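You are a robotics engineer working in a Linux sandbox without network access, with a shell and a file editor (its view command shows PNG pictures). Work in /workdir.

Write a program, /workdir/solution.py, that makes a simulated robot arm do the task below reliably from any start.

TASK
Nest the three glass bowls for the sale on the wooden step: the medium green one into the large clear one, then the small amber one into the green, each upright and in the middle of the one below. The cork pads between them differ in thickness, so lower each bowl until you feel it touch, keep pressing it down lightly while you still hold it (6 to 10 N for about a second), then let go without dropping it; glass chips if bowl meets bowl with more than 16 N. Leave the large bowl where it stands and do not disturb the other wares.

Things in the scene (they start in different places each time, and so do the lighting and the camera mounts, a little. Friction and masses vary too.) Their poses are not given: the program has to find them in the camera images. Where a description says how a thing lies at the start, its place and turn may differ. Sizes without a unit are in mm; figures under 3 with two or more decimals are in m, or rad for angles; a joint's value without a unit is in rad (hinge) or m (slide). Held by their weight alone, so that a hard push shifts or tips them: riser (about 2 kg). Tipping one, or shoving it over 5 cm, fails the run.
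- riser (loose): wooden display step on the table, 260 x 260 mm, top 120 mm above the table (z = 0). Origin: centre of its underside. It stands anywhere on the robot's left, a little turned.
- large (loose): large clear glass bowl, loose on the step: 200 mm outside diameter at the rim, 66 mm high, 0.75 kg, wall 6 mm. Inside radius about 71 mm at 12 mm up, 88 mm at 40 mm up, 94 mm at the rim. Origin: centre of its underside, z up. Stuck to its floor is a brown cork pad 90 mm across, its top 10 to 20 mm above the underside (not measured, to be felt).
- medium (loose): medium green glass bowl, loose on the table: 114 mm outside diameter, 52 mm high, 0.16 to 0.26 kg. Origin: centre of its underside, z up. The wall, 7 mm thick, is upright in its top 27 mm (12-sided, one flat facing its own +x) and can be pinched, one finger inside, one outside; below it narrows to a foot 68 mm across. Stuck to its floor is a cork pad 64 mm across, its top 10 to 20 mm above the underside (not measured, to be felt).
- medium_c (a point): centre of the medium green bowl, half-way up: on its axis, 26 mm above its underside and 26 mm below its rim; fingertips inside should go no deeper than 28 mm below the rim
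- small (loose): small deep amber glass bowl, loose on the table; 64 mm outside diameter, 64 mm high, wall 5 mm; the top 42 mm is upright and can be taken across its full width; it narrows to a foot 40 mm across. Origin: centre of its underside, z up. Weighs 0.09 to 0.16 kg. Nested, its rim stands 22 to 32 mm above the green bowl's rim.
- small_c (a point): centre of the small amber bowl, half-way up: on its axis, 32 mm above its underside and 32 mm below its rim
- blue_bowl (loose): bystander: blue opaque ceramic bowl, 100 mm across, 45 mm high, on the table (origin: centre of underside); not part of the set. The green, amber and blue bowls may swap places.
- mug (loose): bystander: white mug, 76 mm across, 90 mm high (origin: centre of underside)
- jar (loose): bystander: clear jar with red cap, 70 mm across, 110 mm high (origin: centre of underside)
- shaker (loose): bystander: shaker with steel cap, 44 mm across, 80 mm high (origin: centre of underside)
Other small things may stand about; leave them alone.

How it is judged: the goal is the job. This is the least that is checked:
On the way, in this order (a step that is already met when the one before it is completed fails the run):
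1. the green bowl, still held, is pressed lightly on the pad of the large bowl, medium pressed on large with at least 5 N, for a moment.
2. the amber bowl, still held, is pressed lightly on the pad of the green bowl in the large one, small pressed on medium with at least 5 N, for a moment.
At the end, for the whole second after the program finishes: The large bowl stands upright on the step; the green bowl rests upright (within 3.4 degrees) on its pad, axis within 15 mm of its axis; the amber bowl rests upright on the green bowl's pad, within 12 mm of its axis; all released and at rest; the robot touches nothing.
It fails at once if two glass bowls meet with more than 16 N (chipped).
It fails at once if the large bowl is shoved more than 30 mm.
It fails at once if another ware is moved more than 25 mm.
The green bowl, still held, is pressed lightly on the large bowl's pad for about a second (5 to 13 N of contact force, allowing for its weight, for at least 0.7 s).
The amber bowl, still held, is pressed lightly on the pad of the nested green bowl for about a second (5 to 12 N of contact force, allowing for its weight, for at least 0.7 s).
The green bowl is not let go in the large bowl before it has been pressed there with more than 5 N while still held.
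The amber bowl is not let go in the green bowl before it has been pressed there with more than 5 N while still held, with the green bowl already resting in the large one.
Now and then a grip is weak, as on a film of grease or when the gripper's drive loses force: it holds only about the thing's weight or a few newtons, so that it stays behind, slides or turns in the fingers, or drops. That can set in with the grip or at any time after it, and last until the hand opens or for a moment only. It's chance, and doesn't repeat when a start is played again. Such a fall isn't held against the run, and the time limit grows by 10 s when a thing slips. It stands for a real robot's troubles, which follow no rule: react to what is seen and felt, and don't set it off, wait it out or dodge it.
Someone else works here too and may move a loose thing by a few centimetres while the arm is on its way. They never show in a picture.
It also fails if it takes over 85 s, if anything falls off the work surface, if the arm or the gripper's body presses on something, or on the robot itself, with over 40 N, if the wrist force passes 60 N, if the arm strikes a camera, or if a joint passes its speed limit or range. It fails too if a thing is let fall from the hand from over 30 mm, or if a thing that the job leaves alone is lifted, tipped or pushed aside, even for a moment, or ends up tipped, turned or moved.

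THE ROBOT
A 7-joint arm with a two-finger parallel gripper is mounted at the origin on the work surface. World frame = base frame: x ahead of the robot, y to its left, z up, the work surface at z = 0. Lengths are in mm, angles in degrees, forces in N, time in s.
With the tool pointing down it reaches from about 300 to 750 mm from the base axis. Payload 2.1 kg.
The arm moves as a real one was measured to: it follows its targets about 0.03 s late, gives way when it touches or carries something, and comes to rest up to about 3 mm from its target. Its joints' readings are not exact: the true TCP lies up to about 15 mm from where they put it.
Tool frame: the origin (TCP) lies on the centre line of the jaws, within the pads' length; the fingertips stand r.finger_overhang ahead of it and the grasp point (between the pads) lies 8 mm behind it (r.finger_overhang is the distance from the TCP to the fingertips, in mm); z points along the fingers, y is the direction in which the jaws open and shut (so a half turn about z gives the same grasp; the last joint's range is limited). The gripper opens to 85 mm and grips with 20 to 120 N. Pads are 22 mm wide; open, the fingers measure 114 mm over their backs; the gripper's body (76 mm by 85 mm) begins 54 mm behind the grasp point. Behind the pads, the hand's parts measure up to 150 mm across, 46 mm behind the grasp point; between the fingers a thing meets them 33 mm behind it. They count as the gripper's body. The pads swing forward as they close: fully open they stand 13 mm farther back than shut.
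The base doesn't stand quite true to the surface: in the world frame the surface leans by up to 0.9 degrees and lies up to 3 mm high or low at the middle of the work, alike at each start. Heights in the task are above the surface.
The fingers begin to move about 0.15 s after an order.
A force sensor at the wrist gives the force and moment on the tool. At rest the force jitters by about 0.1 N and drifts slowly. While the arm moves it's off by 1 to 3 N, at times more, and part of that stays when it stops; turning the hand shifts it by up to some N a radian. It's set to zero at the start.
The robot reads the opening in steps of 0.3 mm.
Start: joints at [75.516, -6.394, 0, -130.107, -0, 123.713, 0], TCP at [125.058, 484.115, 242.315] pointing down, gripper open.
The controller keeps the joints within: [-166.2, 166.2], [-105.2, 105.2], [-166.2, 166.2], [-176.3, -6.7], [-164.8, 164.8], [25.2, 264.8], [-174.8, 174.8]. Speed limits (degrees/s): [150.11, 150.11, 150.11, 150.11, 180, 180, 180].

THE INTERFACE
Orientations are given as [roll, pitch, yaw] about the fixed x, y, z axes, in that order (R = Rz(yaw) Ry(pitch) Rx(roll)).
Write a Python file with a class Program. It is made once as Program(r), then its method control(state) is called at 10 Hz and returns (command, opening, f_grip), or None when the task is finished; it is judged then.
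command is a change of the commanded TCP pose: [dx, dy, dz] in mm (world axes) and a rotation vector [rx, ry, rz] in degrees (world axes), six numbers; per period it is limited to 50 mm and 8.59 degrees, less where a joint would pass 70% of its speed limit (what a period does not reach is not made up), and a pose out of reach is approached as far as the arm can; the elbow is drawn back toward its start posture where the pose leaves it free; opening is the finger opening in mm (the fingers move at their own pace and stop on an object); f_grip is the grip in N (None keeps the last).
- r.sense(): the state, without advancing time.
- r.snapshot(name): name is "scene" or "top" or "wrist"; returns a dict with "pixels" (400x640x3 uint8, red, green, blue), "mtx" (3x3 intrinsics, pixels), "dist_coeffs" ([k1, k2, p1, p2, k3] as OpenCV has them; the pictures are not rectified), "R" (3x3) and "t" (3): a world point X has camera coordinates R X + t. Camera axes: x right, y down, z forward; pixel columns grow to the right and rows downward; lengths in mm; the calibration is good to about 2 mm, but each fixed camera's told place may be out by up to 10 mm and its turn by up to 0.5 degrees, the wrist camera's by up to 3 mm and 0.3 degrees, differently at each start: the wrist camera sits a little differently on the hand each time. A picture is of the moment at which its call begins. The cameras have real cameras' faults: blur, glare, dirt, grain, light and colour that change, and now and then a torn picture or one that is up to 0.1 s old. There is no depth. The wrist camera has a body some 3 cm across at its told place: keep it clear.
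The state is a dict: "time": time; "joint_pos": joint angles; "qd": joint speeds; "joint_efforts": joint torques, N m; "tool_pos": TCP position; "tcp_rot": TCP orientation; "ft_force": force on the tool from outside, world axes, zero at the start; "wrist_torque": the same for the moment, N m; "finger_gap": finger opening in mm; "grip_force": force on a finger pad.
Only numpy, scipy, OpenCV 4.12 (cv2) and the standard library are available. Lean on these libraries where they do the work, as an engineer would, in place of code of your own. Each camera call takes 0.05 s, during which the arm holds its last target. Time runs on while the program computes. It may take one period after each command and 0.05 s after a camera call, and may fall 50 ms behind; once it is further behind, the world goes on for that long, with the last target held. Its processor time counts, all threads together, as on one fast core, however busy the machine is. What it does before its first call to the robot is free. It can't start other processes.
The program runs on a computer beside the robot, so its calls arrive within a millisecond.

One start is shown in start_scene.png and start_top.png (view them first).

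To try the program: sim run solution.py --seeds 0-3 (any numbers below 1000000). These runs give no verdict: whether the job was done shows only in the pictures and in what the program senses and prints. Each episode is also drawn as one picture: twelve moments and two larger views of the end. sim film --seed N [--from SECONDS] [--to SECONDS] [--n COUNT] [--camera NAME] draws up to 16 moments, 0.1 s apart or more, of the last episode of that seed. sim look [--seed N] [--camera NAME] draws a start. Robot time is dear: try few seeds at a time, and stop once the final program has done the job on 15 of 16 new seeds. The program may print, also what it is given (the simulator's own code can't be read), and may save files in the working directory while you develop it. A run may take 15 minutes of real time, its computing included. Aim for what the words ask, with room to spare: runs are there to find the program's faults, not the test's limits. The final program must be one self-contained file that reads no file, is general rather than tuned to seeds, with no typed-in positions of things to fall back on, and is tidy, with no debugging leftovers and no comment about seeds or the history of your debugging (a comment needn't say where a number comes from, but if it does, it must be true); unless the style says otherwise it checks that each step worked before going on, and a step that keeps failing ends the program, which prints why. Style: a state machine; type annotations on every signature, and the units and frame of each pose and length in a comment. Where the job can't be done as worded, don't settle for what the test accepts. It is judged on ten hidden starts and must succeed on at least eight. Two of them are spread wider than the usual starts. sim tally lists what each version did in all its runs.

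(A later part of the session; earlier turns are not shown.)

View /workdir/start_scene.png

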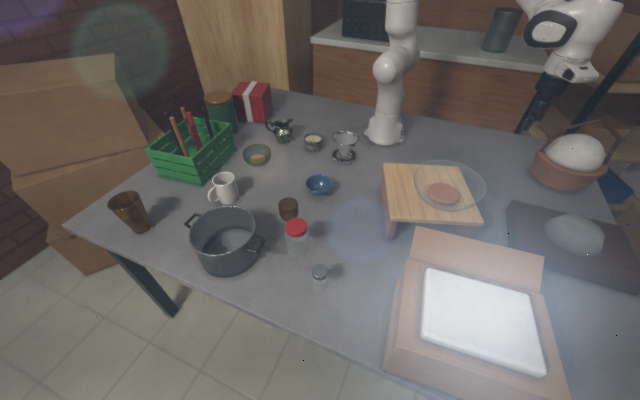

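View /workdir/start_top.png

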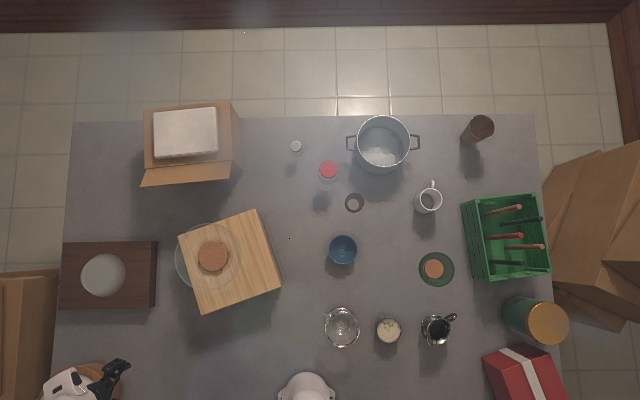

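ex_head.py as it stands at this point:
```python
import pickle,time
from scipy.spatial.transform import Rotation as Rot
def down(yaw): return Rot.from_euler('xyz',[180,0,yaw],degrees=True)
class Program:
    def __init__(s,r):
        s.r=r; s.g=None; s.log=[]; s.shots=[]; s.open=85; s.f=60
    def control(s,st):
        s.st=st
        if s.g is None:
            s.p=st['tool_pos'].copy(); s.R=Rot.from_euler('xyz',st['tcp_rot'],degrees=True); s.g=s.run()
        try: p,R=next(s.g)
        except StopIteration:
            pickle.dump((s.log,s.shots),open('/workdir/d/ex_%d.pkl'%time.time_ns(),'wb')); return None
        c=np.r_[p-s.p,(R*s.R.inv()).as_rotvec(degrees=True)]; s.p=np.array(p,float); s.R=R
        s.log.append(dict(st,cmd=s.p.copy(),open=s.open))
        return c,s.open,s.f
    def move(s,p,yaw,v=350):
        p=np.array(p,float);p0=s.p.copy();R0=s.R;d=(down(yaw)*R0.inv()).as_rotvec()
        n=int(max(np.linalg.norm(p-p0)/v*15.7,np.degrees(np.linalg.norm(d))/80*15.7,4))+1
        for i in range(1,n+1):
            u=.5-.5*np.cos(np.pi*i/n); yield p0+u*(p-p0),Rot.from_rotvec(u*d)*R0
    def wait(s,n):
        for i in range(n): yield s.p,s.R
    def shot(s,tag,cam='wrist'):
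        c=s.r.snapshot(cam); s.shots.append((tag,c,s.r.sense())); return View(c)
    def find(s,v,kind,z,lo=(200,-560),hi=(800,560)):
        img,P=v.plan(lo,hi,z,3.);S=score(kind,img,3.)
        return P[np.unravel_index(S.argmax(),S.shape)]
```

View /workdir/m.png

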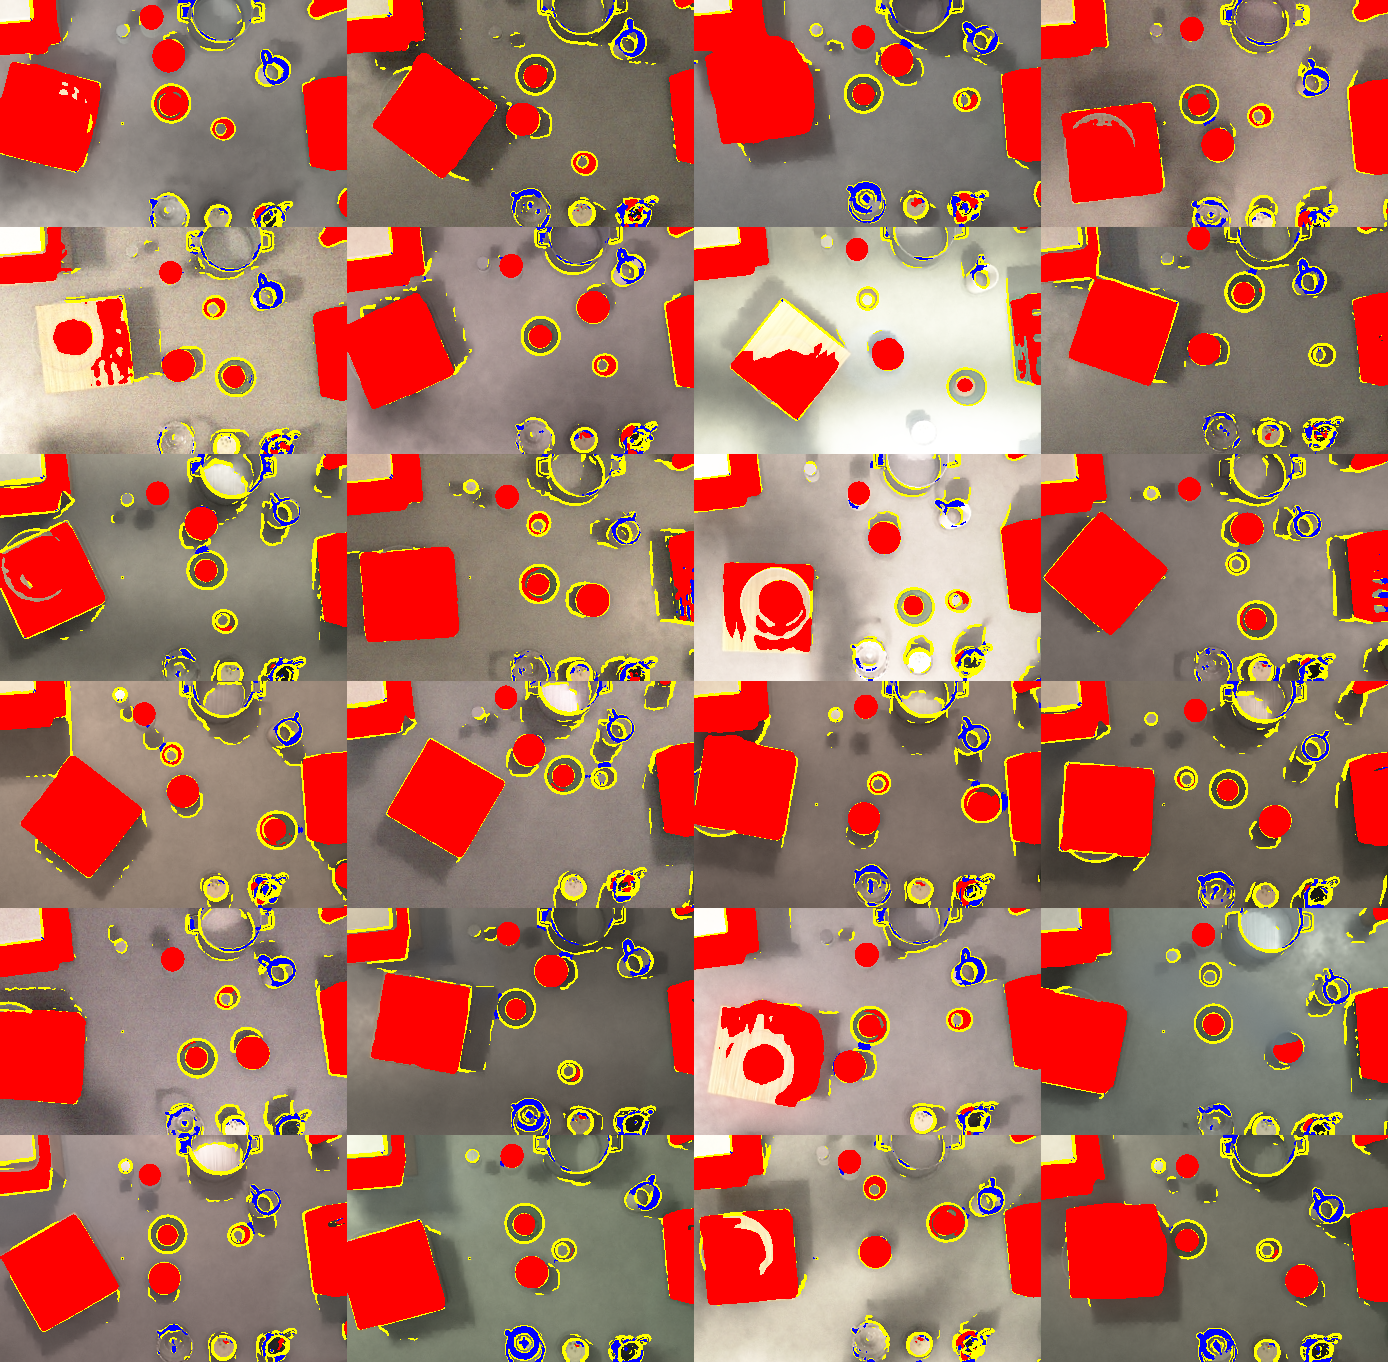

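```bash
cd /workdir; cat > solution.py <<'E'
"""Nest the green bowl in the large one, then the amber bowl in the green one.

The top camera tells roughly where things stand. The wrist camera measures each rim just
before it is used, and also the bowl in the hand, so that the errors of the joint readings and
of the camera mount cancel. The last millimetres of each placement are felt.

Units: mm, degrees, N, s; a tick is one control period (0.1 s).
Frames: "world" is the base frame as the joint readings give it. "tool" has its origin at the
TCP, z along the fingers and y along the jaws' travel; the wrist camera sits on its -x side.
"""
from __future__ import annotations

from collections import Counter
from dataclasses import dataclass, field, replace
from enum import Enum, auto
from typing import Any, Generator

import cv2
import numpy as np
from scipy.ndimage import gaussian_filter1d
from scipy.optimize import least_squares
from scipy.spatial.transform import Rotation

Array = np.ndarray
UP = np.array([0.0, 0.0, 1.0])

# Scene, mm.
STEP_HEIGHT = 120.0
LARGE_RADIUS = 100.0
PAD_TOP = (10.0, 20.0)                  # a cork pad's top above its bowl's underside
WORK_AREA = ((200.0, -620.0), (820.0, 560.0))   # world xy corners of the searched table

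# Motion.
TRAVEL_Z = 245.0                        # mm, TCP above the table with the hand empty
CARRY_Z = 275.0                         # mm, TCP above the table with a bowl
PARK = (125.0, 480.0)                   # mm, world xy: the arm is out of the top camera's way
TRAVEL_SPEED = 450.0                    # mm/s, peak
LIFT_SPEED = 280.0                      # mm/s, peak
NEAR_SPEED = 90.0                       # mm/s, peak, with the fingers at a bowl
TURN_SPEED = 80.0                       # degrees/s, peak
CAMERA_BACK = 82.0                      # mm, wrist camera along tool -x
LOOK_AHEAD = 75.0                       # mm along tool x, to see past the held bowl
STANDOFF = 50.0                         # mm, above the grasp, for the last look
FEEL_FROM = 20.0                        # mm, above the highest expected touch
TILT_NOISE = 5.0                        # degrees: a smaller measured tilt counts as upright
TILT_LIMIT = 25.0                       # degrees: the most that the hand leans to follow a bowl

# Forces, N.
GRIP_SOFT, GRIP_HOLD, GRIP_FIRM = 25.0, 60.0, 115.0
BUMP = 15.0
TOUCH = 1.2
PRESS = 8.8                             # between bowl and pad, the bowl's weight included
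PRESS_BAND = (7.5, 10.0)
PRESS_TICKS = 10
PRESS_LEAST = 6.0                       # a bowl is let go in the stack only after this much
ARM_STIFFNESS = 1.9                     # N/mm, vertical
SLIDE_LIMIT = 8.0                       # mm that the fingers may slide down a pressed bowl

MIN_SUPPORT = 0.45                      # share of a ring's outline that must be seen
MAX_SETBACKS = 4                        # per state and bowl


@dataclass(frozen=True)
class Ring:
    """How a round rim or pad looks."""
    edges: tuple[tuple[float, int], ...]    # radius in mm, sign of the tint's outward change
    tint: tuple[float, float, float]        # weights of log red, green and blue


@dataclass(frozen=True)
class Bowl:
    """A bowl to be nested. Lengths in mm."""
    name: str
    ring: Ring
    radius: float
    height: float
    pinch_radius: float                 # from the bowl's axis to the TCP
    depth: float                        # TCP below the rim
    opening: float                      # fingers while they go down on it
    loose: float                        # fingers when it is let go
    gap: tuple[float, float]            # finger gaps that mean it is held


LARGE_PAD = Ring(((45.0, -1),), (0.8, 0.0, -0.3))
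GREEN = Bowl("green", Ring(((57.0, -1), (51.0, 1)), (-0.6, 0.8, -0.4)),
             57.0, 52.0, 53.5, 9.0, 32.0, 22.0, (2.5, 14.0))
AMBER = Bowl("amber", Ring(((32.0, -1), (27.3, 1)), (0.8, -0.6, -0.4)),
             32.0, 64.0, 0.0, 12.0, 85.0, 78.0, (52.0, 70.0))


# ---------------------------------------------------------------------------- geometry

@dataclass(frozen=True)
class Rim:
    """A measured ring: centre (mm) and upward unit axis, in the world frame unless noted."""
    centre: Array
    axis: Array = field(default_factory=UP.copy)
    support: float = 0.0

    @property
    def tilt(self) -> float:
        """Degrees from upright."""
        return angle_between(self.axis, UP)


@dataclass(frozen=True)
class Pose:
    """A TCP pose in the world: position (mm), yaw of the downward hand (degrees), and a lean
    on top of that (rotation vector, degrees)."""
    pos: Array
    yaw: float
    lean: Array = field(default_factory=lambda: np.zeros(3))

    @property
    def rot(self) -> Rotation:
        down = Rotation.from_euler("xyz", [180.0, 0.0, self.yaw], degrees=True)
        return Rotation.from_rotvec(self.lean, degrees=True) * down

    def raised(self, dz: float) -> Pose:
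        """This pose, dz mm higher."""
        return replace(self, pos=self.pos + dz * UP)

    def at_height(self, z: float) -> Pose:
        """This pose at world height z, mm."""
        return self.raised(z - self.pos[2])


def angle_between(a: Array, b: Array) -> float:
    """Degrees between two unit vectors."""
    return float(np.degrees(np.arccos(np.clip(a @ b, -1.0, 1.0))))


def bearing(point: Array) -> float:
    """Direction of a world point from the base, degrees."""
    return float(np.degrees(np.arctan2(point[1], point[0])))


def apart(a: Array, b: Array) -> float:
    """Horizontal distance between two world points, mm."""
    return float(np.linalg.norm(a[:2] - b[:2]))


def lean_towards(axis: Array) -> Array:
    """Rotation vector (world, degrees) that turns the vertical towards a measured axis."""
    tilt = angle_between(axis, UP)
    if tilt < TILT_NOISE:
        return np.zeros(3)
    hinge = np.cross(UP, axis)
    return hinge / np.linalg.norm(hinge) * min(tilt, TILT_LIMIT)


def blend(a: Pose, b: Pose, u: float) -> Pose:
    """The pose at share u of the way from a to b, on an arc about the base."""
    radius = np.interp(u, [0, 1], [np.hypot(*a.pos[:2]), np.hypot(*b.pos[:2])])
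    turn = np.radians(np.interp(u, [0, 1], [bearing(a.pos), bearing(b.pos)]))
    z = np.interp(u, [0, 1], [a.pos[2], b.pos[2]])
    return Pose(np.array([radius * np.cos(turn), radius * np.sin(turn), z]),
                a.yaw + u * (b.yaw - a.yaw), a.lean + u * (b.lean - a.lean))


def grasp_pose(bowl: Bowl, rim: Rim, yaw: float, side: int) -> Pose:
    """World pose for gripping a bowl, with its axis on the given side (+1, -1) of tool y."""
    hand = Pose(rim.centre, yaw, lean_towards(rim.axis))
    return replace(hand, pos=rim.centre + hand.rot.apply([0, -side * bowl.pinch_radius, bowl.depth]))


def place_pose(bowl: Bowl, held: Rim, seat: Array, yaw: float) -> Pose:
    """World pose that stands a held bowl (tool frame) upright on the world point seat."""
    hand = Pose(seat, yaw, -lean_towards(Pose(seat, yaw).rot.apply(held.axis)))
    return replace(hand, pos=seat + bowl.height * UP - hand.rot.apply(held.centre))


# ------------------------------------------------------------------------------ vision

class View:
    """One picture, as log colours, with its calibration."""

    def __init__(self, shot: dict[str, Any]) -> None:
        self.image = np.log(np.asarray(shot["pixels"], np.float32) + 12.0)
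        self.mtx = np.asarray(shot["mtx"], float)
        self.dist = np.asarray(shot["dist_coeffs"], float)
        self.rot = np.asarray(shot["R"], float)
        self.shift = np.asarray(shot["t"], float)
        self.eye = -self.rot.T @ self.shift     # mm, world

    def project(self, points: Array) -> Array:
        """Pixels of world points (mm, any leading shape). Unlike cv2.projectPoints it works
        out no Jacobian, and keeps points far out of view from folding back in."""
        cam = points @ self.rot.T + self.shift
        x, y = np.moveaxis(cam[..., :2] / np.maximum(cam[..., 2:], 1.0), -1, 0)
        k1, k2, p1, p2, k3 = self.dist
        r2 = np.minimum(x * x + y * y, 1.5)
        gain = 1 + r2 * (k1 + r2 * (k2 + r2 * k3))
        u = x * gain + 2 * p1 * x * y + p2 * (r2 + 2 * x * x)
        v = y * gain + 2 * p2 * x * y + p1 * (r2 + 2 * y * y)
        return (np.stack([u, v], -1) * np.diag(self.mtx)[:2] + self.mtx[:2, 2]).astype(np.float32)

    def plan(self, low: Array, high: Array, z: float, cell: float) -> tuple[Array, Array]:
        """The picture rectified on world height z between two xy corners, and its cells'
        world points (all mm)."""
        x, y = np.mgrid[low[0]:high[0]:cell, low[1]:high[1]:cell]
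        points = np.stack([x, y, np.full_like(x, z)], -1)
        return cv2.remap(self.image, self.project(points), None, cv2.INTER_LINEAR,
                         borderMode=cv2.BORDER_REPLICATE), points


def sector_means(values: Array, inner: float, outer: float, cell: float, count: int = 8) -> Array:
    """About every cell of a plan, the mean in each sector of an annulus (radii in mm)."""
    half = int(outer / cell) + 1
    x, y = np.mgrid[-half:half + 1, -half:half + 1] * cell
    annulus = (np.hypot(x, y) >= inner) & (np.hypot(x, y) <= outer)
    sector = np.floor(np.arctan2(y, x) * count / (2 * np.pi)).astype(int) % count
    masks = [(annulus & (sector == i)).astype(np.float32) for i in range(count)]
    return np.array([cv2.filter2D(values, -1, mask / mask.sum()) for mask in masks])


def all_round(contrast: Array) -> Array:
    """The contrast in the weaker half of the sectors."""
    return np.sort(contrast, axis=0)[:len(contrast) // 2].mean(axis=0)


def roundness(plan: Array, radii: list[float], cell: float) -> Array:
    """About every cell of a plan, how well the edges follow circles of these radii (mm)."""
    smooth = cv2.GaussianBlur(plan, (0, 0), 0.8)
    gx, gy = cv2.Sobel(smooth, -1, 0, 1) / 8, cv2.Sobel(smooth, -1, 1, 0) / 8
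    energy = (gx * gx + gy * gy).sum(-1) + 4e-4
    half = int(max(radii) / cell) + 4
    x, y = np.mgrid[-half:half + 1, -half:half + 1]
    weight = sum(np.exp(-0.5 * (np.hypot(x, y) - radius / cell) ** 2) for radius in radii)
    kernel = (weight / weight.sum() * np.exp(2j * np.arctan2(y, x))).astype(np.complex64)
    return (cv2.filter2D((gx * gx - gy * gy).sum(-1) / energy, -1, kernel.real.copy())
            + cv2.filter2D((2 * gx * gy).sum(-1) / energy, -1, kernel.imag.copy()))


def peaks(score: Array, points: Array, count: int, least: float) -> list[Array]:
    """World points (mm) of the best separate maxima that score at least this much."""
    tops = (score >= cv2.dilate(score, np.ones((11, 11), np.uint8))) & (score >= least)
    return list(points[tops][np.argsort(-score[tops])[:count]])


def spot_from_top(view: View, bowl: Bowl | None) -> Array | None:
    """Rough world place (mm) of a bowl's rim on the table, or, for None, of the large pad."""
    cell = 3.0
    z = STEP_HEIGHT + np.mean(PAD_TOP) if bowl is None else 0.6 * bowl.height
    plan, points = view.plan(*WORK_AREA, z, cell)
    red = plan[..., 0] - plan[..., 1]
    if bowl is None:                    # a disc amid wood
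        warm = plan[..., 0] - plan[..., 2]
        wood = all_round(sector_means(warm - np.median(warm), 10, 60, cell))
        score, least = roundness(plan, [45.0], cell) * np.clip(wood / 0.15, 0, 1), 0.35
    elif bowl is GREEN:                 # a green ring about cork
        ring = sector_means(red, 39, 51, cell)
        score, least = np.minimum(all_round(sector_means(red, 8, 26, cell) - ring) / 2.5,
                                  all_round(sector_means(red, 61, 69, cell) - ring)), 0.02
    else:                               # a brown ring about a clear foot
        brown = red - 0.3 * plan.mean(-1)
        ring = sector_means(brown, 21, 30, cell)
        score, least = np.minimum.reduce([
            2 * all_round(sector_means(red, 21, 30, cell) - sector_means(red, 37, 44, cell)),
            all_round(ring - sector_means(brown, 37, 44, cell)),
            1.5 * all_round(ring - sector_means(brown, 0, 11, cell, 1))]), 0.05
    best = peaks(score, points, 1, least)
    if not best:
        return None
    return best[0] if bowl is None else np.r_[best[0][:2], bowl.height]


def clutter_from_top(view: View) -> Array:
    """World xy (mm) of the cells that do not look like bare table: tinted, edged or glinting."""
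    plan, points = view.plan(*WORK_AREA, 60.0, 3.0)
    plan = cv2.GaussianBlur(plan, (0, 0), 1.0)
    light = plan.mean(-1)
    tint = plan - light[..., None]
    tint = np.linalg.norm(cv2.GaussianBlur(tint - np.median(tint, (0, 1)), (0, 0), 1.0), axis=-1)
    edge = np.hypot(cv2.Sobel(light, -1, 1, 0), cv2.Sobel(light, -1, 0, 1)) / 8
    disc = cv2.getStructuringElement(cv2.MORPH_ELLIPSE, (9, 9))
    glint = cv2.morphologyEx(light, cv2.MORPH_TOPHAT, disc)
    mask = ((tint > 0.12) | (edge > 0.07) | (glint > 0.13)).astype(np.uint8)
    return points[cv2.morphologyEx(mask, cv2.MORPH_CLOSE, disc) > 0][:, :2]


def ring_edges(view: View, tint: Array, ring: Ring, rim: Rim,
               reach: float) -> tuple[Array, Array, int]:
    """World rays to the edges found within reach (mm) of a ring's outline, the radius (mm)
    that each belongs to, and the number of outline points in view."""
    angles = np.linspace(0, 2 * np.pi, 90, endpoint=False)
    spokes = np.stack([np.cos(angles), np.sin(angles), np.zeros_like(angles)], -1)
    spokes[:, 2] = -(spokes @ rim.axis) / rim.axis[2]
    spokes /= np.linalg.norm(spokes, axis=1, keepdims=True)
    pitch, margin = 0.2, 5
    offsets = np.arange(-reach - margin * pitch, reach + (margin + 0.5) * pitch, pitch)
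    each = np.arange(len(spokes))
    rays, radii, in_view = [], [], 0
    for radius, sign in ring.edges:
        points = rim.centre + spokes[:, None] * (radius + offsets)[None, :, None]
        pixels = view.project(points)
        inside = ((pixels > 1) & (pixels < np.array(tint.shape[::-1]) - 2)).all(axis=(1, 2))
        profile = cv2.remap(tint, pixels, None, cv2.INTER_LINEAR)
        slope = sign * gaussian_filter1d(profile, 2, axis=1, order=1) / pitch
        best = slope[:, margin:-margin].argmax(axis=1) + margin
        found = (inside & (best > margin) & (best < len(offsets) - margin - 1)
                 & (slope[each, best] > 0.012))
        rays.append(points[each, best][found] - view.eye)
        radii.append(np.full(found.sum(), radius))
        in_view += int(inside.sum())
    return np.vstack(rays), np.concatenate(radii), in_view


def fit_ring(view: View, ring: Ring, guess: Rim, freedom: int, reach: float = 4.0) -> Rim:
    """Fit a ring of known size to the picture's edges, starting within reach (mm) of a guess.
    freedom is 2 for world xy only, 3 for height too, and 5 for tilt too."""
    tint = cv2.GaussianBlur(view.image @ np.float32(ring.tint), (0, 0), 0.8)
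    state = np.r_[guess.centre, guess.axis[:2] / guess.axis[2]]

    def as_rim(free: Array) -> Rim:
        full = np.r_[free, state[freedom:], 1.0]
        return Rim(full[:3], full[3:] / np.linalg.norm(full[3:]))

    def misfit(free: Array) -> Array:
        rim = as_rim(free)
        hits = view.eye + rays * ((rim.centre - view.eye) @ rim.axis / (rays @ rim.axis))[:, None]
        return np.linalg.norm(hits - rim.centre, axis=1) - radii

    free = state[:freedom]
    for span in (reach, max(reach / 2, 2.0), 2.0):
        rays, radii, in_view = ring_edges(view, tint, ring, as_rim(free), span)
        if len(rays) < 20:
            return replace(guess, support=0.0)
        free = least_squares(misfit, free, loss="cauchy", f_scale=0.3, max_nfev=20,
                             x_scale=[1, 1, 1, 0.02, 0.02][:freedom]).x
    fitting = np.sum(np.abs(misfit(free)) < 0.6)
    return replace(as_rim(free), support=float(fitting / max(in_view, 45 * len(ring.edges))))


def find_ring(view: View, ring: Ring, near: Array, window: float, freedom: int) -> Rim | None:
    """The best ring within window (mm) of the world point near, at about its height."""
    cell, radii = 2.0, [radius for radius, _ in ring.edges]
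    half = window + max(radii) + 8
    plan, points = view.plan(near[:2] - half, near[:2] + half, near[2], cell)
    fits = []
    for centre in peaks(roundness(plan, radii, cell), points, 3, 0.15):
        rim = fit_ring(view, ring, Rim(centre), min(freedom, 3))
        if freedom == 5:
            tilted = fit_ring(view, ring, rim, 5)
            if tilted.tilt > TILT_NOISE and tilted.support > rim.support + 0.1:
                rim = tilted
        if (rim.support >= MIN_SUPPORT and abs(rim.centre[2] - near[2]) < 25
                and apart(rim.centre, near) < window):
            fits.append(rim)
    return max(fits, key=lambda fit: fit.support, default=None)


def crowding(bowl: Bowl, hand: Pose, clutter: Array, large: Array) -> float:
    """How hemmed in a grasp is by clutter (world xy, mm) and by the large bowl's rim."""
    local = hand.rot.inv().apply(np.c_[clutter - hand.pos[:2], np.zeros(len(clutter))])[:, :2]
    linkage = (22.0, 40.0 + 0.42 * bowl.opening)        # mm, half sizes along tool x and y
    body = (38.0, 43.0)
    room = np.minimum(*(np.linalg.norm(np.maximum(np.abs(local) - half, 0), axis=1)
                        for half in (linkage, body)))
    camera = hand.pos + hand.rot.apply([-CAMERA_BACK, 0, 0])
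    camera_room = max(apart(camera, large) - LARGE_RADIUS - 30, 0)
    return float(np.exp(-room / 14).sum() + 300 * np.exp(-camera_room / 14))


# ----------------------------------------------------------------------- state machine

class State(Enum):
    SURVEY = auto()     # find everything from above, measure the large bowl's pad
    FIND = auto()       # measure the bowl from travel height
    GRASP = auto()      # go down on it and close
    LIFT = auto()       # lift a little, see that it came along
    CARRY = auto()      # take it over the stack, measure its seat
    LOWER = auto()      # go down until it touches
    PRESS = auto()      # press it lightly for a second
    RELEASE = auto()    # let go and withdraw
    VERIFY = auto()     # see that it stands in the middle
    SET_DOWN = auto()   # recovery: put a badly held bowl back on the table
    SEARCH = auto()     # recovery: look for a lost bowl
    DONE = auto()


class Setback(Exception):
    """A step did not work; resume is the state that deals with it."""

    def __init__(self, why: str, resume: State) -> None:
        super().__init__(why)
        self.resume = resume


Ticks = Generator[Pose, None, None]     # yields one commanded world pose per tick
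Step = Generator[Pose, None, State]     # the same, and returns the next state
Sight = Generator[Pose, None, Rim | None]


class Program:
    """Runs one generator per state; each pose that it yields is one tick's command."""

    def __init__(self, r: Any) -> None:
        cv2.setNumThreads(1)
        self.robot = r
        self.machine = self.run()
        self.sensed: dict[str, Any] = {}
        self.target = Pose(np.zeros(3), 0.0)    # commanded TCP pose, world
        self.opening = 85.0                     # mm
        self.grip = GRIP_SOFT                   # N

        self.bowl = GREEN
        self.spots: dict[Bowl, Array] = {}      # mm, world: rim centres as last known
        self.clutter = np.empty((0, 2))         # mm, world xy: other things on the table
        self.top_error = np.zeros(3)            # mm, world: wrist camera's view less the top's
        self.table_z = 0.0                      # mm, world
        self.pad = np.zeros(3)                  # mm, world: centre of the large pad's top
        self.rim = Rim(np.zeros(3))             # world: the bowl about to be gripped
        self.side = 1                           # the side of tool y that its axis is on
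        self.held: Rim | None = None            # tool frame: the bowl in the hand
        self.home = np.zeros(3)                 # mm, world: where its foot stood on the table
        self.seat = np.zeros(3)                 # mm, world: highest place its foot may rest at
        self.free_force = 0.0                   # N, world z: sensor reading just before a touch
        self.floor_z = 0.0                      # mm, world: TCP height by which it must touch
        self.pressed = False                    # it has been pressed for the full second

    def control(self, state: dict[str, Any]) -> tuple[Array, float, float] | None:
        if not self.sensed:
            self.target = Pose(np.array(state["tool_pos"], float), float(state["tcp_rot"][2]))
        self.sensed = state
        pose = next(self.machine, None)
        if pose is None:
            return None
        turn = (pose.rot * self.target.rot.inv()).as_rotvec(degrees=True)
        command = np.r_[pose.pos - self.target.pos, turn]
        self.target = pose
        return command, self.opening, self.grip

    def run(self) -> Ticks:
        steps = {State.SURVEY: self.survey, State.FIND: self.find, State.GRASP: self.grasp,
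                 State.LIFT: self.lift, State.CARRY: self.carry, State.LOWER: self.lower,
                 State.PRESS: self.press, State.RELEASE: self.release,
                 State.VERIFY: self.verify, State.SET_DOWN: self.set_down,
                 State.SEARCH: self.search}
        setbacks: Counter[tuple[State, Bowl]] = Counter()
        state = State.SURVEY
        while state is not State.DONE:
            try:
                state = yield from steps[state]()
            except Setback as setback:
                print(f"{self.sensed['time']:.1f} s, {state.name}, {self.bowl.name}: {setback}")
                setbacks[state, self.bowl] += 1
                if setbacks[state, self.bowl] >= MAX_SETBACKS:
                    print(f"Stopped: {state.name} keeps failing: {setback}")
                    return
                state = setback.resume
        print("Both bowls are nested.")

    # ---- sensing

    @property
    def tcp(self) -> Array:
        """Measured TCP position, world, mm."""
        return np.asarray(self.sensed["tool_pos"], float)

    @property
    def tcp_rot(self) -> Rotation:
        """Measured TCP orientation, world."""
        return Rotation.from_euler("xyz", self.sensed["tcp_rot"], degrees=True)

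    @property
    def force(self) -> Array:
        """Force on the tool, world, N."""
        return np.asarray(self.sensed["ft_force"], float)

    def picture(self, camera: str) -> View:
        self.sensed = self.robot.sense()
        return View(self.robot.snapshot(camera))

    def look(self, ring: Ring, near: Array, window: float, freedom: int) -> Sight:
        """find_ring in the wrist camera; a poor picture is taken again."""
        best = None
        for _ in range(3):
            rim = find_ring(self.picture("wrist"), ring, near, window, freedom)
            if rim is not None and (best is None or rim.support > best.support):
                best = rim
            if best is not None and best.support > MIN_SUPPORT + 0.15:
                break
            yield from self.hold(1)
        return best

    def check_hold(self) -> Generator[Pose, None, float]:
        """Measure the bowl in the hand anew; returns how far its rim has shifted there, mm."""
        for _ in range(3):
            view = self.picture("wrist")
            rot, before = self.tcp_rot, self.held
            for about_x, about_y, slide in ((0, 0, 0), (0, 0, 9), (12, 0, 0), (-12, 0, 0),
                                            (0, 15, 0), (0, -15, 0), (12, 0, 9), (-12, 0, 9)):
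                turn = rot * Rotation.from_rotvec([about_x, about_y, 0], degrees=True)
                guess = Rim(self.tcp + turn.apply(before.centre) - slide * UP,
                            turn.apply(before.axis))
                rim = fit_ring(view, self.bowl.ring, guess, 5)
                if rim.support >= MIN_SUPPORT:
                    self.held = self.in_tool(rim)
                    return float(np.linalg.norm(self.held.centre - before.centre))
            yield from self.hold(1)
        raise Setback("the bowl does not sit in the hand as it did", State.SET_DOWN)

    def in_tool(self, rim: Rim) -> Rim:
        """A world rim in the tool frame."""
        back = self.tcp_rot.inv()
        return Rim(back.apply(rim.centre - self.tcp), back.apply(rim.axis), rim.support)

    def in_stack(self, point: Array) -> bool:
        """Whether a world point (mm) is within the large bowl."""
        return apart(point, self.pad) < LARGE_RADIUS and point[2] > self.pad[2]

    # ---- motion

    def tick(self, pose: Pose) -> Ticks:
        """Command a world pose for one tick, and see that a held bowl is still there."""
        yield pose
        if self.held is not None and self.sensed["finger_gap"] < self.bowl.gap[0]:
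            self.spots[self.bowl] = self.tcp + self.tcp_rot.apply(self.held.centre)
            self.held = None
            raise Setback("the bowl slipped out of the fingers", State.SEARCH)

    def hold(self, ticks: int) -> Ticks:
        for _ in range(ticks):
            yield from self.tick(self.target)

    def move(self, goal: Pose, speed: float) -> Ticks:
        """Go smoothly to a world pose at a peak speed in mm/s; back off from a bump."""
        start, force = self.target, self.force
        distance = np.linalg.norm(goal.pos - start.pos)
        turn = np.linalg.norm(np.r_[goal.yaw - start.yaw, goal.lean - start.lean])
        if distance < 0.5 and turn < 0.5:
            return
        seconds = max(np.pi / 2 * max(distance / speed, turn / TURN_SPEED), np.sqrt(distance / 400))
        ticks = int(np.ceil(10 * seconds))
        for i in range(1, ticks + 1):
            yield from self.tick(blend(start, goal, 0.5 - 0.5 * np.cos(np.pi * i / ticks)))
            if np.linalg.norm(self.force - force) > BUMP:
                yield from self.tick(replace(self.target, pos=self.tcp + 3 * UP))
                yield from self.hold(2)
                raise Setback("bumped into something", self.fresh_start())

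    def arrive(self, goal: Pose, speed: float) -> Ticks:
        """move(), come to rest, and make up what the controller fell short by."""
        for _ in range(2):
            yield from self.move(goal, speed)
            yield from self.hold(2)
            for _ in range(5):
                before = self.tcp
                yield from self.hold(1)
                if np.linalg.norm(self.tcp - before) < 0.6:
                    break
            lag = (self.tcp_rot * goal.rot.inv()).as_rotvec(degrees=True)[2]
            if np.linalg.norm(self.tcp - goal.pos) < 6 and abs(lag) < 2:
                return
            self.target = replace(goal, pos=self.tcp, yaw=goal.yaw + lag)
        raise Setback("the arm does not reach its pose", self.fresh_start())

    def fresh_start(self) -> State:
        """The state to go on from when a move has failed."""
        if not self.spots:
            return State.SURVEY
        return State.FIND if self.held is None else State.CARRY

    def safe_z(self) -> float:
        """World height (mm) at which the TCP may move across the table."""
        return self.table_z + (TRAVEL_Z if self.held is None else CARRY_Z)

    def rise(self) -> Ticks:
        """Go straight up to the safe height; a held bowl first steers clear of the large one."""
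        if self.target.pos[2] > self.safe_z() - 15:
            return
        if self.held is not None:
            centre = self.target.pos + self.target.rot.apply(self.held.centre)
            distance = apart(centre, self.pad)
            overlap = LARGE_RADIUS + self.bowl.radius + 15 - distance
            if overlap > 0 and centre[2] < self.table_z + STEP_HEIGHT:
                away = np.r_[(centre - self.pad)[:2] / distance * overlap, 40.0]
                yield from self.move(replace(self.target, pos=self.target.pos + away), NEAR_SPEED)
        yield from self.move(self.target.at_height(self.safe_z()), LIFT_SPEED)

    def travel(self, goal: Pose) -> Ticks:
        """Go to the safe height above a world pose and come to rest."""
        yield from self.rise()
        yield from self.arrive(goal.at_height(self.safe_z()), TRAVEL_SPEED)

    def set_fingers(self, opening: float) -> Ticks:
        """Order an opening (mm) and wait until the fingers stand still."""
        self.opening = opening
        yield from self.hold(3)
        for _ in range(15):
            before = self.sensed["finger_gap"]
            yield from self.hold(1)
            if abs(self.sensed["finger_gap"] - before) < 0.5:
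                return

    def let_go(self) -> Ticks:
        """Take the load off a resting bowl, open, and see that the fingers did open."""
        load = self.force[2] - self.free_force
        yield from self.tick(self.target.raised(max(load - 3.0, 0.0) / ARM_STIFFNESS))
        self.spots[self.bowl] = self.tcp + self.tcp_rot.apply(self.held.centre)
        self.held = None
        for _ in range(3):
            yield from self.set_fingers(self.bowl.loose)
            if self.sensed["finger_gap"] > self.bowl.loose - 4:
                return
        raise Setback("the fingers do not open", State.FIND)

    def feel(self, expected_z: float) -> Generator[Pose, None, bool]:
        """Creep down until the held bowl touches, at about TCP height expected_z (world, mm)
        or lower, down to floor_z. The sensor is zeroed on the way."""
        readings = [self.force[2]] * 3
        while self.tcp[2] > self.floor_z and self.target.pos[2] > self.floor_z - 6:
            yield from self.tick(self.target.raised(-1.5 if self.tcp[2] > expected_z + 5 else -0.9))
            self.free_force = float(np.median(readings[-12:-2]))
            if self.force[2] - self.free_force > TOUCH:
                return True
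            readings.append(self.force[2])
        return False

    def choose_grasp(self, rim: Rim) -> tuple[float, int]:
        """The yaw (world, degrees) and side with the most room, for the least turning."""
        options = []
        for twist in range(-150, 151, 10):
            yaw = bearing(rim.centre) + twist
            for side in (1, -1):
                hand = grasp_pose(self.bowl, rim, yaw, side)
                if self.in_stack(rim.centre):
                    cost = 5 * apart(hand.pos, self.pad)
                else:
                    others = self.clutter[np.linalg.norm(self.clutter - rim.centre[:2], axis=1) < 230]
                    cost = crowding(self.bowl, hand, others, self.pad)
                reach = np.hypot(*hand.pos[:2])
                cost += max(reach - 700, 340 - reach, 0) + 0.05 * abs(twist)
                if apart(self.tcp, rim.centre) < 120:
                    cost += 0.15 * abs(yaw - self.target.yaw) + 0.1 * apart(hand.pos, self.tcp)
                options.append((cost, yaw, side))
        return min(options)[1:]

    def erase(self, bowl: Bowl) -> None:
        """Take a bowl, at its known spot, out of the clutter."""
        distance = np.linalg.norm(self.clutter - self.spots[bowl][:2], axis=1)
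        self.clutter = self.clutter[distance > bowl.radius + 16]

    def top_picture(self) -> View:
        """The mean of two pictures from the top camera, for less grain."""
        view = self.picture("top")
        view.image = (view.image + self.picture("top").image) / 2
        return view

    # ---- states

    def survey(self) -> Step:
        yield from self.travel(Pose(np.r_[PARK, 0.0], bearing(np.array(PARK)))) \
            if apart(self.tcp, np.array(PARK)) > 50 else self.hold(1)
        view = self.top_picture()
        pad, green, amber = (spot_from_top(view, bowl) for bowl in (None, GREEN, AMBER))
        if pad is None or green is None or amber is None:
            raise Setback("the top camera does not show all three bowls", State.SURVEY)
        clutter = clutter_from_top(view)

        hand = Pose(pad, bearing(pad))
        yield from self.travel(replace(hand, pos=pad + hand.rot.apply([45.0, 0, 0])))
        seen = yield from self.look(LARGE_PAD, pad, 70, 3)
        if seen is None:
            raise Setback("the wrist camera does not show the large bowl's pad", State.SURVEY)
        self.pad = seen.centre
        self.top_error = np.r_[(self.pad - pad)[:2], 0.0]
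        self.spots = {GREEN: green + self.top_error, AMBER: amber + self.top_error}
        self.clutter = clutter + self.top_error[:2]
        self.erase(GREEN)
        return State.FIND

    def find(self) -> Step:
        near = Rim(self.spots[self.bowl])
        yield from self.rise()
        self.opening, self.grip = self.bowl.opening, GRIP_SOFT
        yield from self.travel(grasp_pose(self.bowl, near, *self.choose_grasp(near)))
        rim = yield from self.look(self.bowl.ring, near.centre, 75, 5)
        if rim is None:
            raise Setback("the bowl is not where it was last seen", State.SEARCH)
        self.rim, self.spots[self.bowl] = rim, rim.centre
        return State.GRASP

    def grasp(self) -> Step:
        bowl, rim = self.bowl, self.rim
        yaw, self.side = self.choose_grasp(rim)
        for _ in range(3):
            above = grasp_pose(bowl, rim, yaw, self.side).raised(STANDOFF)
            if apart(above.pos, self.target.pos) > 15 or abs(yaw - self.target.yaw) > 10:
                yield from self.move(above.at_height(self.target.pos[2]), TRAVEL_SPEED)
            yield from self.arrive(above, LIFT_SPEED)
            rim = yield from self.look(bowl.ring, rim.centre, 50, 5)
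            if rim is None:
                raise Setback("lost sight of the bowl on the way down", State.FIND)
            self.spots[bowl] = rim.centre
            hand = grasp_pose(bowl, rim, yaw, self.side)
            if apart(hand.pos, above.pos) < 6:
                break
        else:
            raise Setback("the bowl does not stay in one place", State.FIND)

        yield from self.arrive(hand, NEAR_SPEED)
        close_up = fit_ring(self.picture("wrist"), bowl.ring, rim, 3)
        if close_up.support < MIN_SUPPORT - 0.1 or apart(close_up.centre, rim.centre) > 6:
            raise Setback("the bowl is not between the fingers", State.FIND)
        yield from self.set_fingers(0.0)
        gap = self.sensed["finger_gap"]
        if not bowl.gap[0] < gap < bowl.gap[1]:
            yield from self.set_fingers(bowl.opening)
            raise Setback(f"the fingers closed to {gap:.1f} mm", State.FIND)
        self.grip = GRIP_HOLD
        self.held = self.in_tool(rim)
        if not self.in_stack(rim.centre):
            self.home = rim.centre - bowl.height * UP
            if self.home[2] < STEP_HEIGHT / 2:
                self.table_z = float(self.home[2])
        yield from self.hold(2)
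        yield from self.check_hold()
        return State.LIFT

    def lift(self) -> Step:
        yield from self.arrive(self.target.raised(14.0), NEAR_SPEED)
        shift = yield from self.check_hold()
        if shift > 3 or self.sensed["grip_force"] < GRIP_SOFT:
            raise Setback(f"weak grip: {self.sensed['grip_force']:.0f} N, and the bowl shifted "
                          f"{shift:.1f} mm in the fingers", State.SET_DOWN)
        return State.CARRY

    def carry(self) -> Step:
        on_pad = self.bowl is GREEN
        near = self.pad if on_pad else self.spots[GREEN]
        for _ in range(3):
            hand = place_pose(self.bowl, self.held, near, bearing(self.pad))
            ahead = hand.rot.apply([LOOK_AHEAD, 0, 0])
            yield from self.travel(replace(hand, pos=hand.pos + ahead))
            seen = yield from self.look(LARGE_PAD if on_pad else GREEN.ring, near, 60,
                                        2 if on_pad else 3)
            if seen is None:
                raise Setback("the bowl below is not in sight", State.CARRY)
            moved, near = apart(seen.centre, near), seen.centre
            if moved < 12:
                break
        if on_pad:
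            self.pad = self.seat = near
        else:
            self.spots[GREEN] = near
            self.seat = near + (PAD_TOP[1] - GREEN.height) * UP
        if (yield from self.check_hold()) > 3:
            self.grip = GRIP_FIRM
        return State.LOWER

    def lower(self) -> Step:
        yaw = self.target.yaw
        hand = place_pose(self.bowl, self.held, self.seat, yaw)
        yield from self.move(hand.at_height(self.target.pos[2]), TRAVEL_SPEED)
        for _ in range(3):
            if angle_between(self.held.axis, -UP) > TILT_LIMIT:
                raise Setback("the bowl has turned too far in the fingers", State.SET_DOWN)
            yield from self.arrive(hand.raised(FEEL_FROM), 0.7 * LIFT_SPEED)
            shift = yield from self.check_hold()
            hand = place_pose(self.bowl, self.held, self.seat, yaw)
            if shift < 3:
                break
            self.grip = GRIP_FIRM
        unknown = 0.0 if self.bowl is GREEN else PAD_TOP[1] - PAD_TOP[0]
        self.floor_z = hand.pos[2] - unknown - 14
        if not (yield from self.feel(hand.pos[2])):
            raise Setback("felt no pad under the bowl", State.CARRY)
        if self.tcp[2] > hand.pos[2] + 14:
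            raise Setback("touched something above the pad", State.CARRY)
        return State.PRESS

    def press(self) -> Step:
        touch_z, steady, firm = self.tcp[2], 0, 0
        self.pressed = False
        for _ in range(70):
            load = self.force[2] - self.free_force
            if load < TOUCH / 2:
                touch_z = self.tcp[2]
            steady = steady + 1 if PRESS_BAND[0] < load < PRESS_BAND[1] else 0
            firm += load > PRESS_LEAST
            if steady >= PRESS_TICKS:
                self.pressed = True
                return State.RELEASE
            slide = touch_z - self.tcp[2]
            if slide > SLIDE_LIMIT or self.tcp[2] < self.floor_z:
                break
            if slide > 2.5:
                self.grip = GRIP_FIRM
            dz = np.clip(0.45 * (load - PRESS) / ARM_STIFFNESS, -0.9, 1.5)
            yield from self.tick(self.target.raised(dz))
        raise Setback("the grip gives way under the press",
                      State.RELEASE if firm >= 4 else State.SET_DOWN)

    def release(self) -> Step:
        yield from self.let_go()
        yield from self.move(self.target.raised(25.0), NEAR_SPEED)
        return State.VERIFY if self.pressed else State.FIND

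    def verify(self) -> Step:
        spot = self.spots[self.bowl]
        yield from self.arrive(self.target.at_height(spot[2] + 80), LIFT_SPEED)
        rim = yield from self.look(self.bowl.ring, spot, 40, 5)
        if rim is None:
            raise Setback("the nested bowl is not in sight", State.VERIFY)
        self.spots[self.bowl] = rim.centre
        off = apart(rim.centre, self.seat)
        report = f"{off:.1f} mm off centre, {'tilted' if rim.tilt else 'upright'}"
        if off > 8 or rim.tilt > TILT_NOISE:
            raise Setback(report, State.FIND)
        print(f"{self.sensed['time']:.1f} s: the {self.bowl.name} bowl is nested, {report}")
        if self.bowl is AMBER:
            return State.DONE
        self.bowl = AMBER
        self.erase(AMBER)
        return State.FIND

    def set_down(self) -> Step:
        self.grip = GRIP_FIRM
        hand = place_pose(self.bowl, self.held, self.home, self.target.yaw)
        if apart(hand.pos, self.tcp) > 30:
            yield from self.rise()
            yaw, side = self.choose_grasp(Rim(self.home + self.bowl.height * UP))
            if side != self.side and self.bowl.pinch_radius:
                yaw += 180 if yaw < bearing(self.home) else -180
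            yield from self.travel(place_pose(self.bowl, self.held, self.home, yaw))
            hand = place_pose(self.bowl, self.held, self.home, yaw)
        yield from self.arrive(hand.at_height(min(hand.pos[2] + FEEL_FROM, self.target.pos[2])),
                               0.7 * LIFT_SPEED)
        self.floor_z = hand.pos[2] - 5
        yield from self.feel(hand.pos[2])
        yield from self.let_go()
        self.rim = Rim(self.home + self.bowl.height * UP)
        self.opening, self.grip = self.bowl.opening, GRIP_SOFT
        return State.GRASP

    def search(self) -> Step:
        bowl, last = self.bowl, self.spots[self.bowl]
        floors = [self.table_z]                 # mm, world: heights it may have come to rest at
        if apart(last, self.pad) < 220:
            floors += [self.pad[2], self.pad[2] + PAD_TOP[1], self.table_z + STEP_HEIGHT]
        yield from self.travel(Pose(last, self.target.yaw))
        self.opening = bowl.opening
        yield from self.hold(4)
        view = self.picture("wrist")
        rims = [find_ring(view, bowl.ring, np.r_[last[:2], z + bowl.height], 150, 5) for z in floors]
        rim = max((rim for rim in rims if rim is not None), key=lambda fit: fit.support, default=None)
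        if rim is not None:
            self.spots[bowl] = rim.centre
            return State.FIND

        yield from self.travel(Pose(np.r_[PARK, 0.0], bearing(np.array(PARK))))
        spot = spot_from_top(self.top_picture(), bowl)
        if spot is None:
            raise Setback("no camera shows the bowl standing upright", State.SEARCH)
        self.spots[bowl] = spot + self.top_error + self.table_z * UP
        return State.FIND
E
cat > dev_tail.py <<'E'

import pickle as _pk, time as _t
_P=Program; _fit=fit_ring; _LOG=[]
np.set_printoptions(precision=1,suppress=True,linewidth=200)
class _R:
    def __init__(s,r,o): s.r=r; s.o=o
    def sense(s): return s.r.sense()
    def snapshot(s,n):
        st=s.r.sense(); c=s.r.snapshot(n); s.o.shots.append((n if n!='wrist' else '%s %s %.1f'%(s.o.cur,s.o.bowl.name,st['time']),c,st)); return c
class Program(_P):
    def __init__(s,r):
        s.shots=[]; s.log=[]; s.cur=''; s.ev=[]; s.inj={}
        super().__init__(_R(r,s))
        for n in 'survey find grasp lift carry lower press release verify set_down search'.split():
            setattr(s,n,s.wrap(n,getattr(s,n)))
    def wrap(s,n,f):
        def g():
            s.cur=n; s.t0=s.sensed['time']; s.ev.append('%s@%.1f'%(n,s.t0))
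            r=yield from f()
            if n=='lower': s.ev.append('[touch %+.1f]'%(s.tcp[2]-place_pose(s.bowl,s.held,s.seat,s.target.yaw).pos[2]))
            if n=='grasp': s.ev.append('[gap %.1f tw %.0f %d c%s t%.1f]'%(s.sensed['finger_gap'],s.target.yaw-bearing(s.tcp),s.side,s.held.centre,angle_between(s.held.axis,-UP)))
            if n=='release': s.ev.append('[w %.1f]'%(s.force[2]-s.free_force))
            return r
        return g
    def look(s,*a):
        r=yield from super().look(*a); s.ev.append('(none)' if r is None else '(%.2f z%.0f)'%(r.support,r.centre[2])); return r
    def check_hold(s):
        r=yield from super().check_hold(); s.ev.append('(h%.2f d%.1f)'%(s.held.support,r)); return r
    def inject(s,c): return c
    def control(s,st):
        c=super().control(st)
        s.log.append(dict(st,cmd=s.target.pos,open=s.opening,cur=s.cur,free=s.free_force,grip=s.grip))
        if c is None:
            print(' '.join(s.ev)); _pk.dump((s.log,s.shots),open('/workdir/d/ex_%d.pkl'%_t.time_ns(),'wb')); return None
        return s.inject(c)
E
cat > go.sh <<'E'
cat solution.py dev_tail.py $2 > dev.py; sim run dev.py --seeds $1 | grep -v drawn | sed 's/(forces smoothed[^)]*)//'
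E
sh go.sh 0-3
```

```text
seed 0: ran (38.73 s, 0.38 s of it while the program computed)
  peaks : {'wrist_N': 8.19, 'joint_speed': 0.41}
  printed:
    20.4 s: the green bowl is nested, 2.1 mm off centre, upright
    37.3 s: the amber bowl is nested, 2.2 mm off centre, upright
    Both bowls are nested.
    survey@0.0 (0.63 z141) find@2.3 (0.81 z56) grasp@5.2 (0.68 z57) (h0.66 d3.3) [gap 5.6 tw 5 -1 c[  3.1 -54.8  -9.5] t1.8] lift@8.6 (h0.66 d0.1) carry@9.3 (0.47 z141) (h0.82 d0.2) lower@13.9 (h0.81 d0.2) [touch -1.3] press@17.2 release@18.6 [w 3.0] verify@19.6 (0.77 z191) find@20.4 (0.76 z75) grasp@22.8 (0.73 z76) (h0.84 d2.6) [gap 61.3 tw 20 -1 c[  0.6  -1.5 -10.8] t2.1] lift@25.9 (h0.84 d0.1) carry@26.7 (1.00 z190) (h0.80 d0.3) lower@30.6 (h0.81 d0.1) [touch -5.4] press@34.2 release@35.5 [w 1.7] verify@36.5 (0.86 z216)
seed 1: ran (35.48 s, 0.42 s of it while the program computed)
  peaks : {'wrist_N': 8.01, 'joint_speed': 0.41}
  printed:
    18.0 s: the green bowl is nested, 0.3 mm off centre, upright
    34.1 s: the amber bowl is nested, 1.1 mm off centre, upright
    Both bowls are nested.
    survey@0.0 (0.99 z144) find@2.5 (0.83 z58) grasp@4.2 (0.67 z60) (h0.79 d4.0) [gap 5.6 tw 5 1 c[ 3.8 54.8 -9.4] t1.9] lift@7.7 (h0.79 d0.5) carry@8.4 (0.91 z144) (h0.75 d0.1) lower@11.4 (h0.84 d0.2) [touch -1.3] press@14.7 release@16.2 [w 2.7] verify@17.2 (0.71 z196) find@18.0 (0.78 z69) grasp@20.3 (0.79 z72) (h0.86 d1.3) [gap 62.7 tw -0 -1 c[  0.6   1.6 -11.1] t1.6] lift@23.6 (h0.87 d0.2) carry@24.3 (0.99 z192) (h0.76 d0.5) lower@28.0 (h0.84 d0.4) [touch +0.9] press@31.0 release@32.3 [w 2.4] verify@33.3 (0.74 z225)
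seed 2: ran (16.67 s, 0.12 s of it while the program computed)
  peaks : {'wrist_N': 4.27, 'joint_speed': 0.26}; upsets: ['medium was moved 19 mm at 5.2 s']
  printed:
    13.1 s, CARRY, green: the bowl below is not in sight
    13.9 s, CARRY, green: the bowl below is not in sight
    14.6 s, CARRY, green: the bowl below is not in sight
    15.4 s, CARRY, green: the bowl below is not in sight
    Stopped: CARRY keeps failing: the bowl below is not in sight
    survey@0.0 (0.91 z146) find@2.7 (0.83 z58) grasp@4.8 (0.62 z60) (0.68 z60) (h0.50 d4.1) [gap 7.0 tw 5 -1 c[  1.  -49.   -8.4] t33.0] lift@8.9 (h0.50 d1.4) carry@9.6 (none) carry@13.1 (none) carry@13.9 (none) carry@14.6 (none)
seed 3: ran (37.76 s, 0.46 s of it while the program computed)
  peaks : {'wrist_N': 9.1, 'joint_speed': 0.43}; upsets: ['medium was moved 25 mm at 3.9 s']
  printed:
    19.9 s: the green bowl is nested, 2.2 mm off centre, upright
    36.4 s: the amber bowl is nested, 0.5 mm off centre, upright
    Both bowls are nested.
    survey@0.0 (0.67 z140) find@3.1 (0.91 z57) grasp@5.2 (0.68 z60) (h0.74 d0.8) [gap 7.6 tw -47 -1 c[  0.4 -53.8  -8.8] t1.9] lift@8.8 (h0.80 d1.1) carry@9.6 (0.48 z140) (h0.72 d4.7) lower@13.3 (h0.76 d0.4) [touch -2.3] press@16.6 release@18.0 [w 3.4] verify@19.0 (0.72 z189) find@19.9 (0.72 z72) grasp@22.3 (0.72 z75) (h0.79 d1.0) [gap 62.4 tw -30 -1 c[  0.7  -0.4 -11.6] t1.3] lift@25.5 (h0.82 d0.1) carry@26.2 (1.00 z188) (h0.82 d1.1) lower@30.2 (h0.87 d0.9) [touch +0.3] press@33.2 release@34.6 [w 1.6] verify@35.6 (0.89 z220)
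4 run
```

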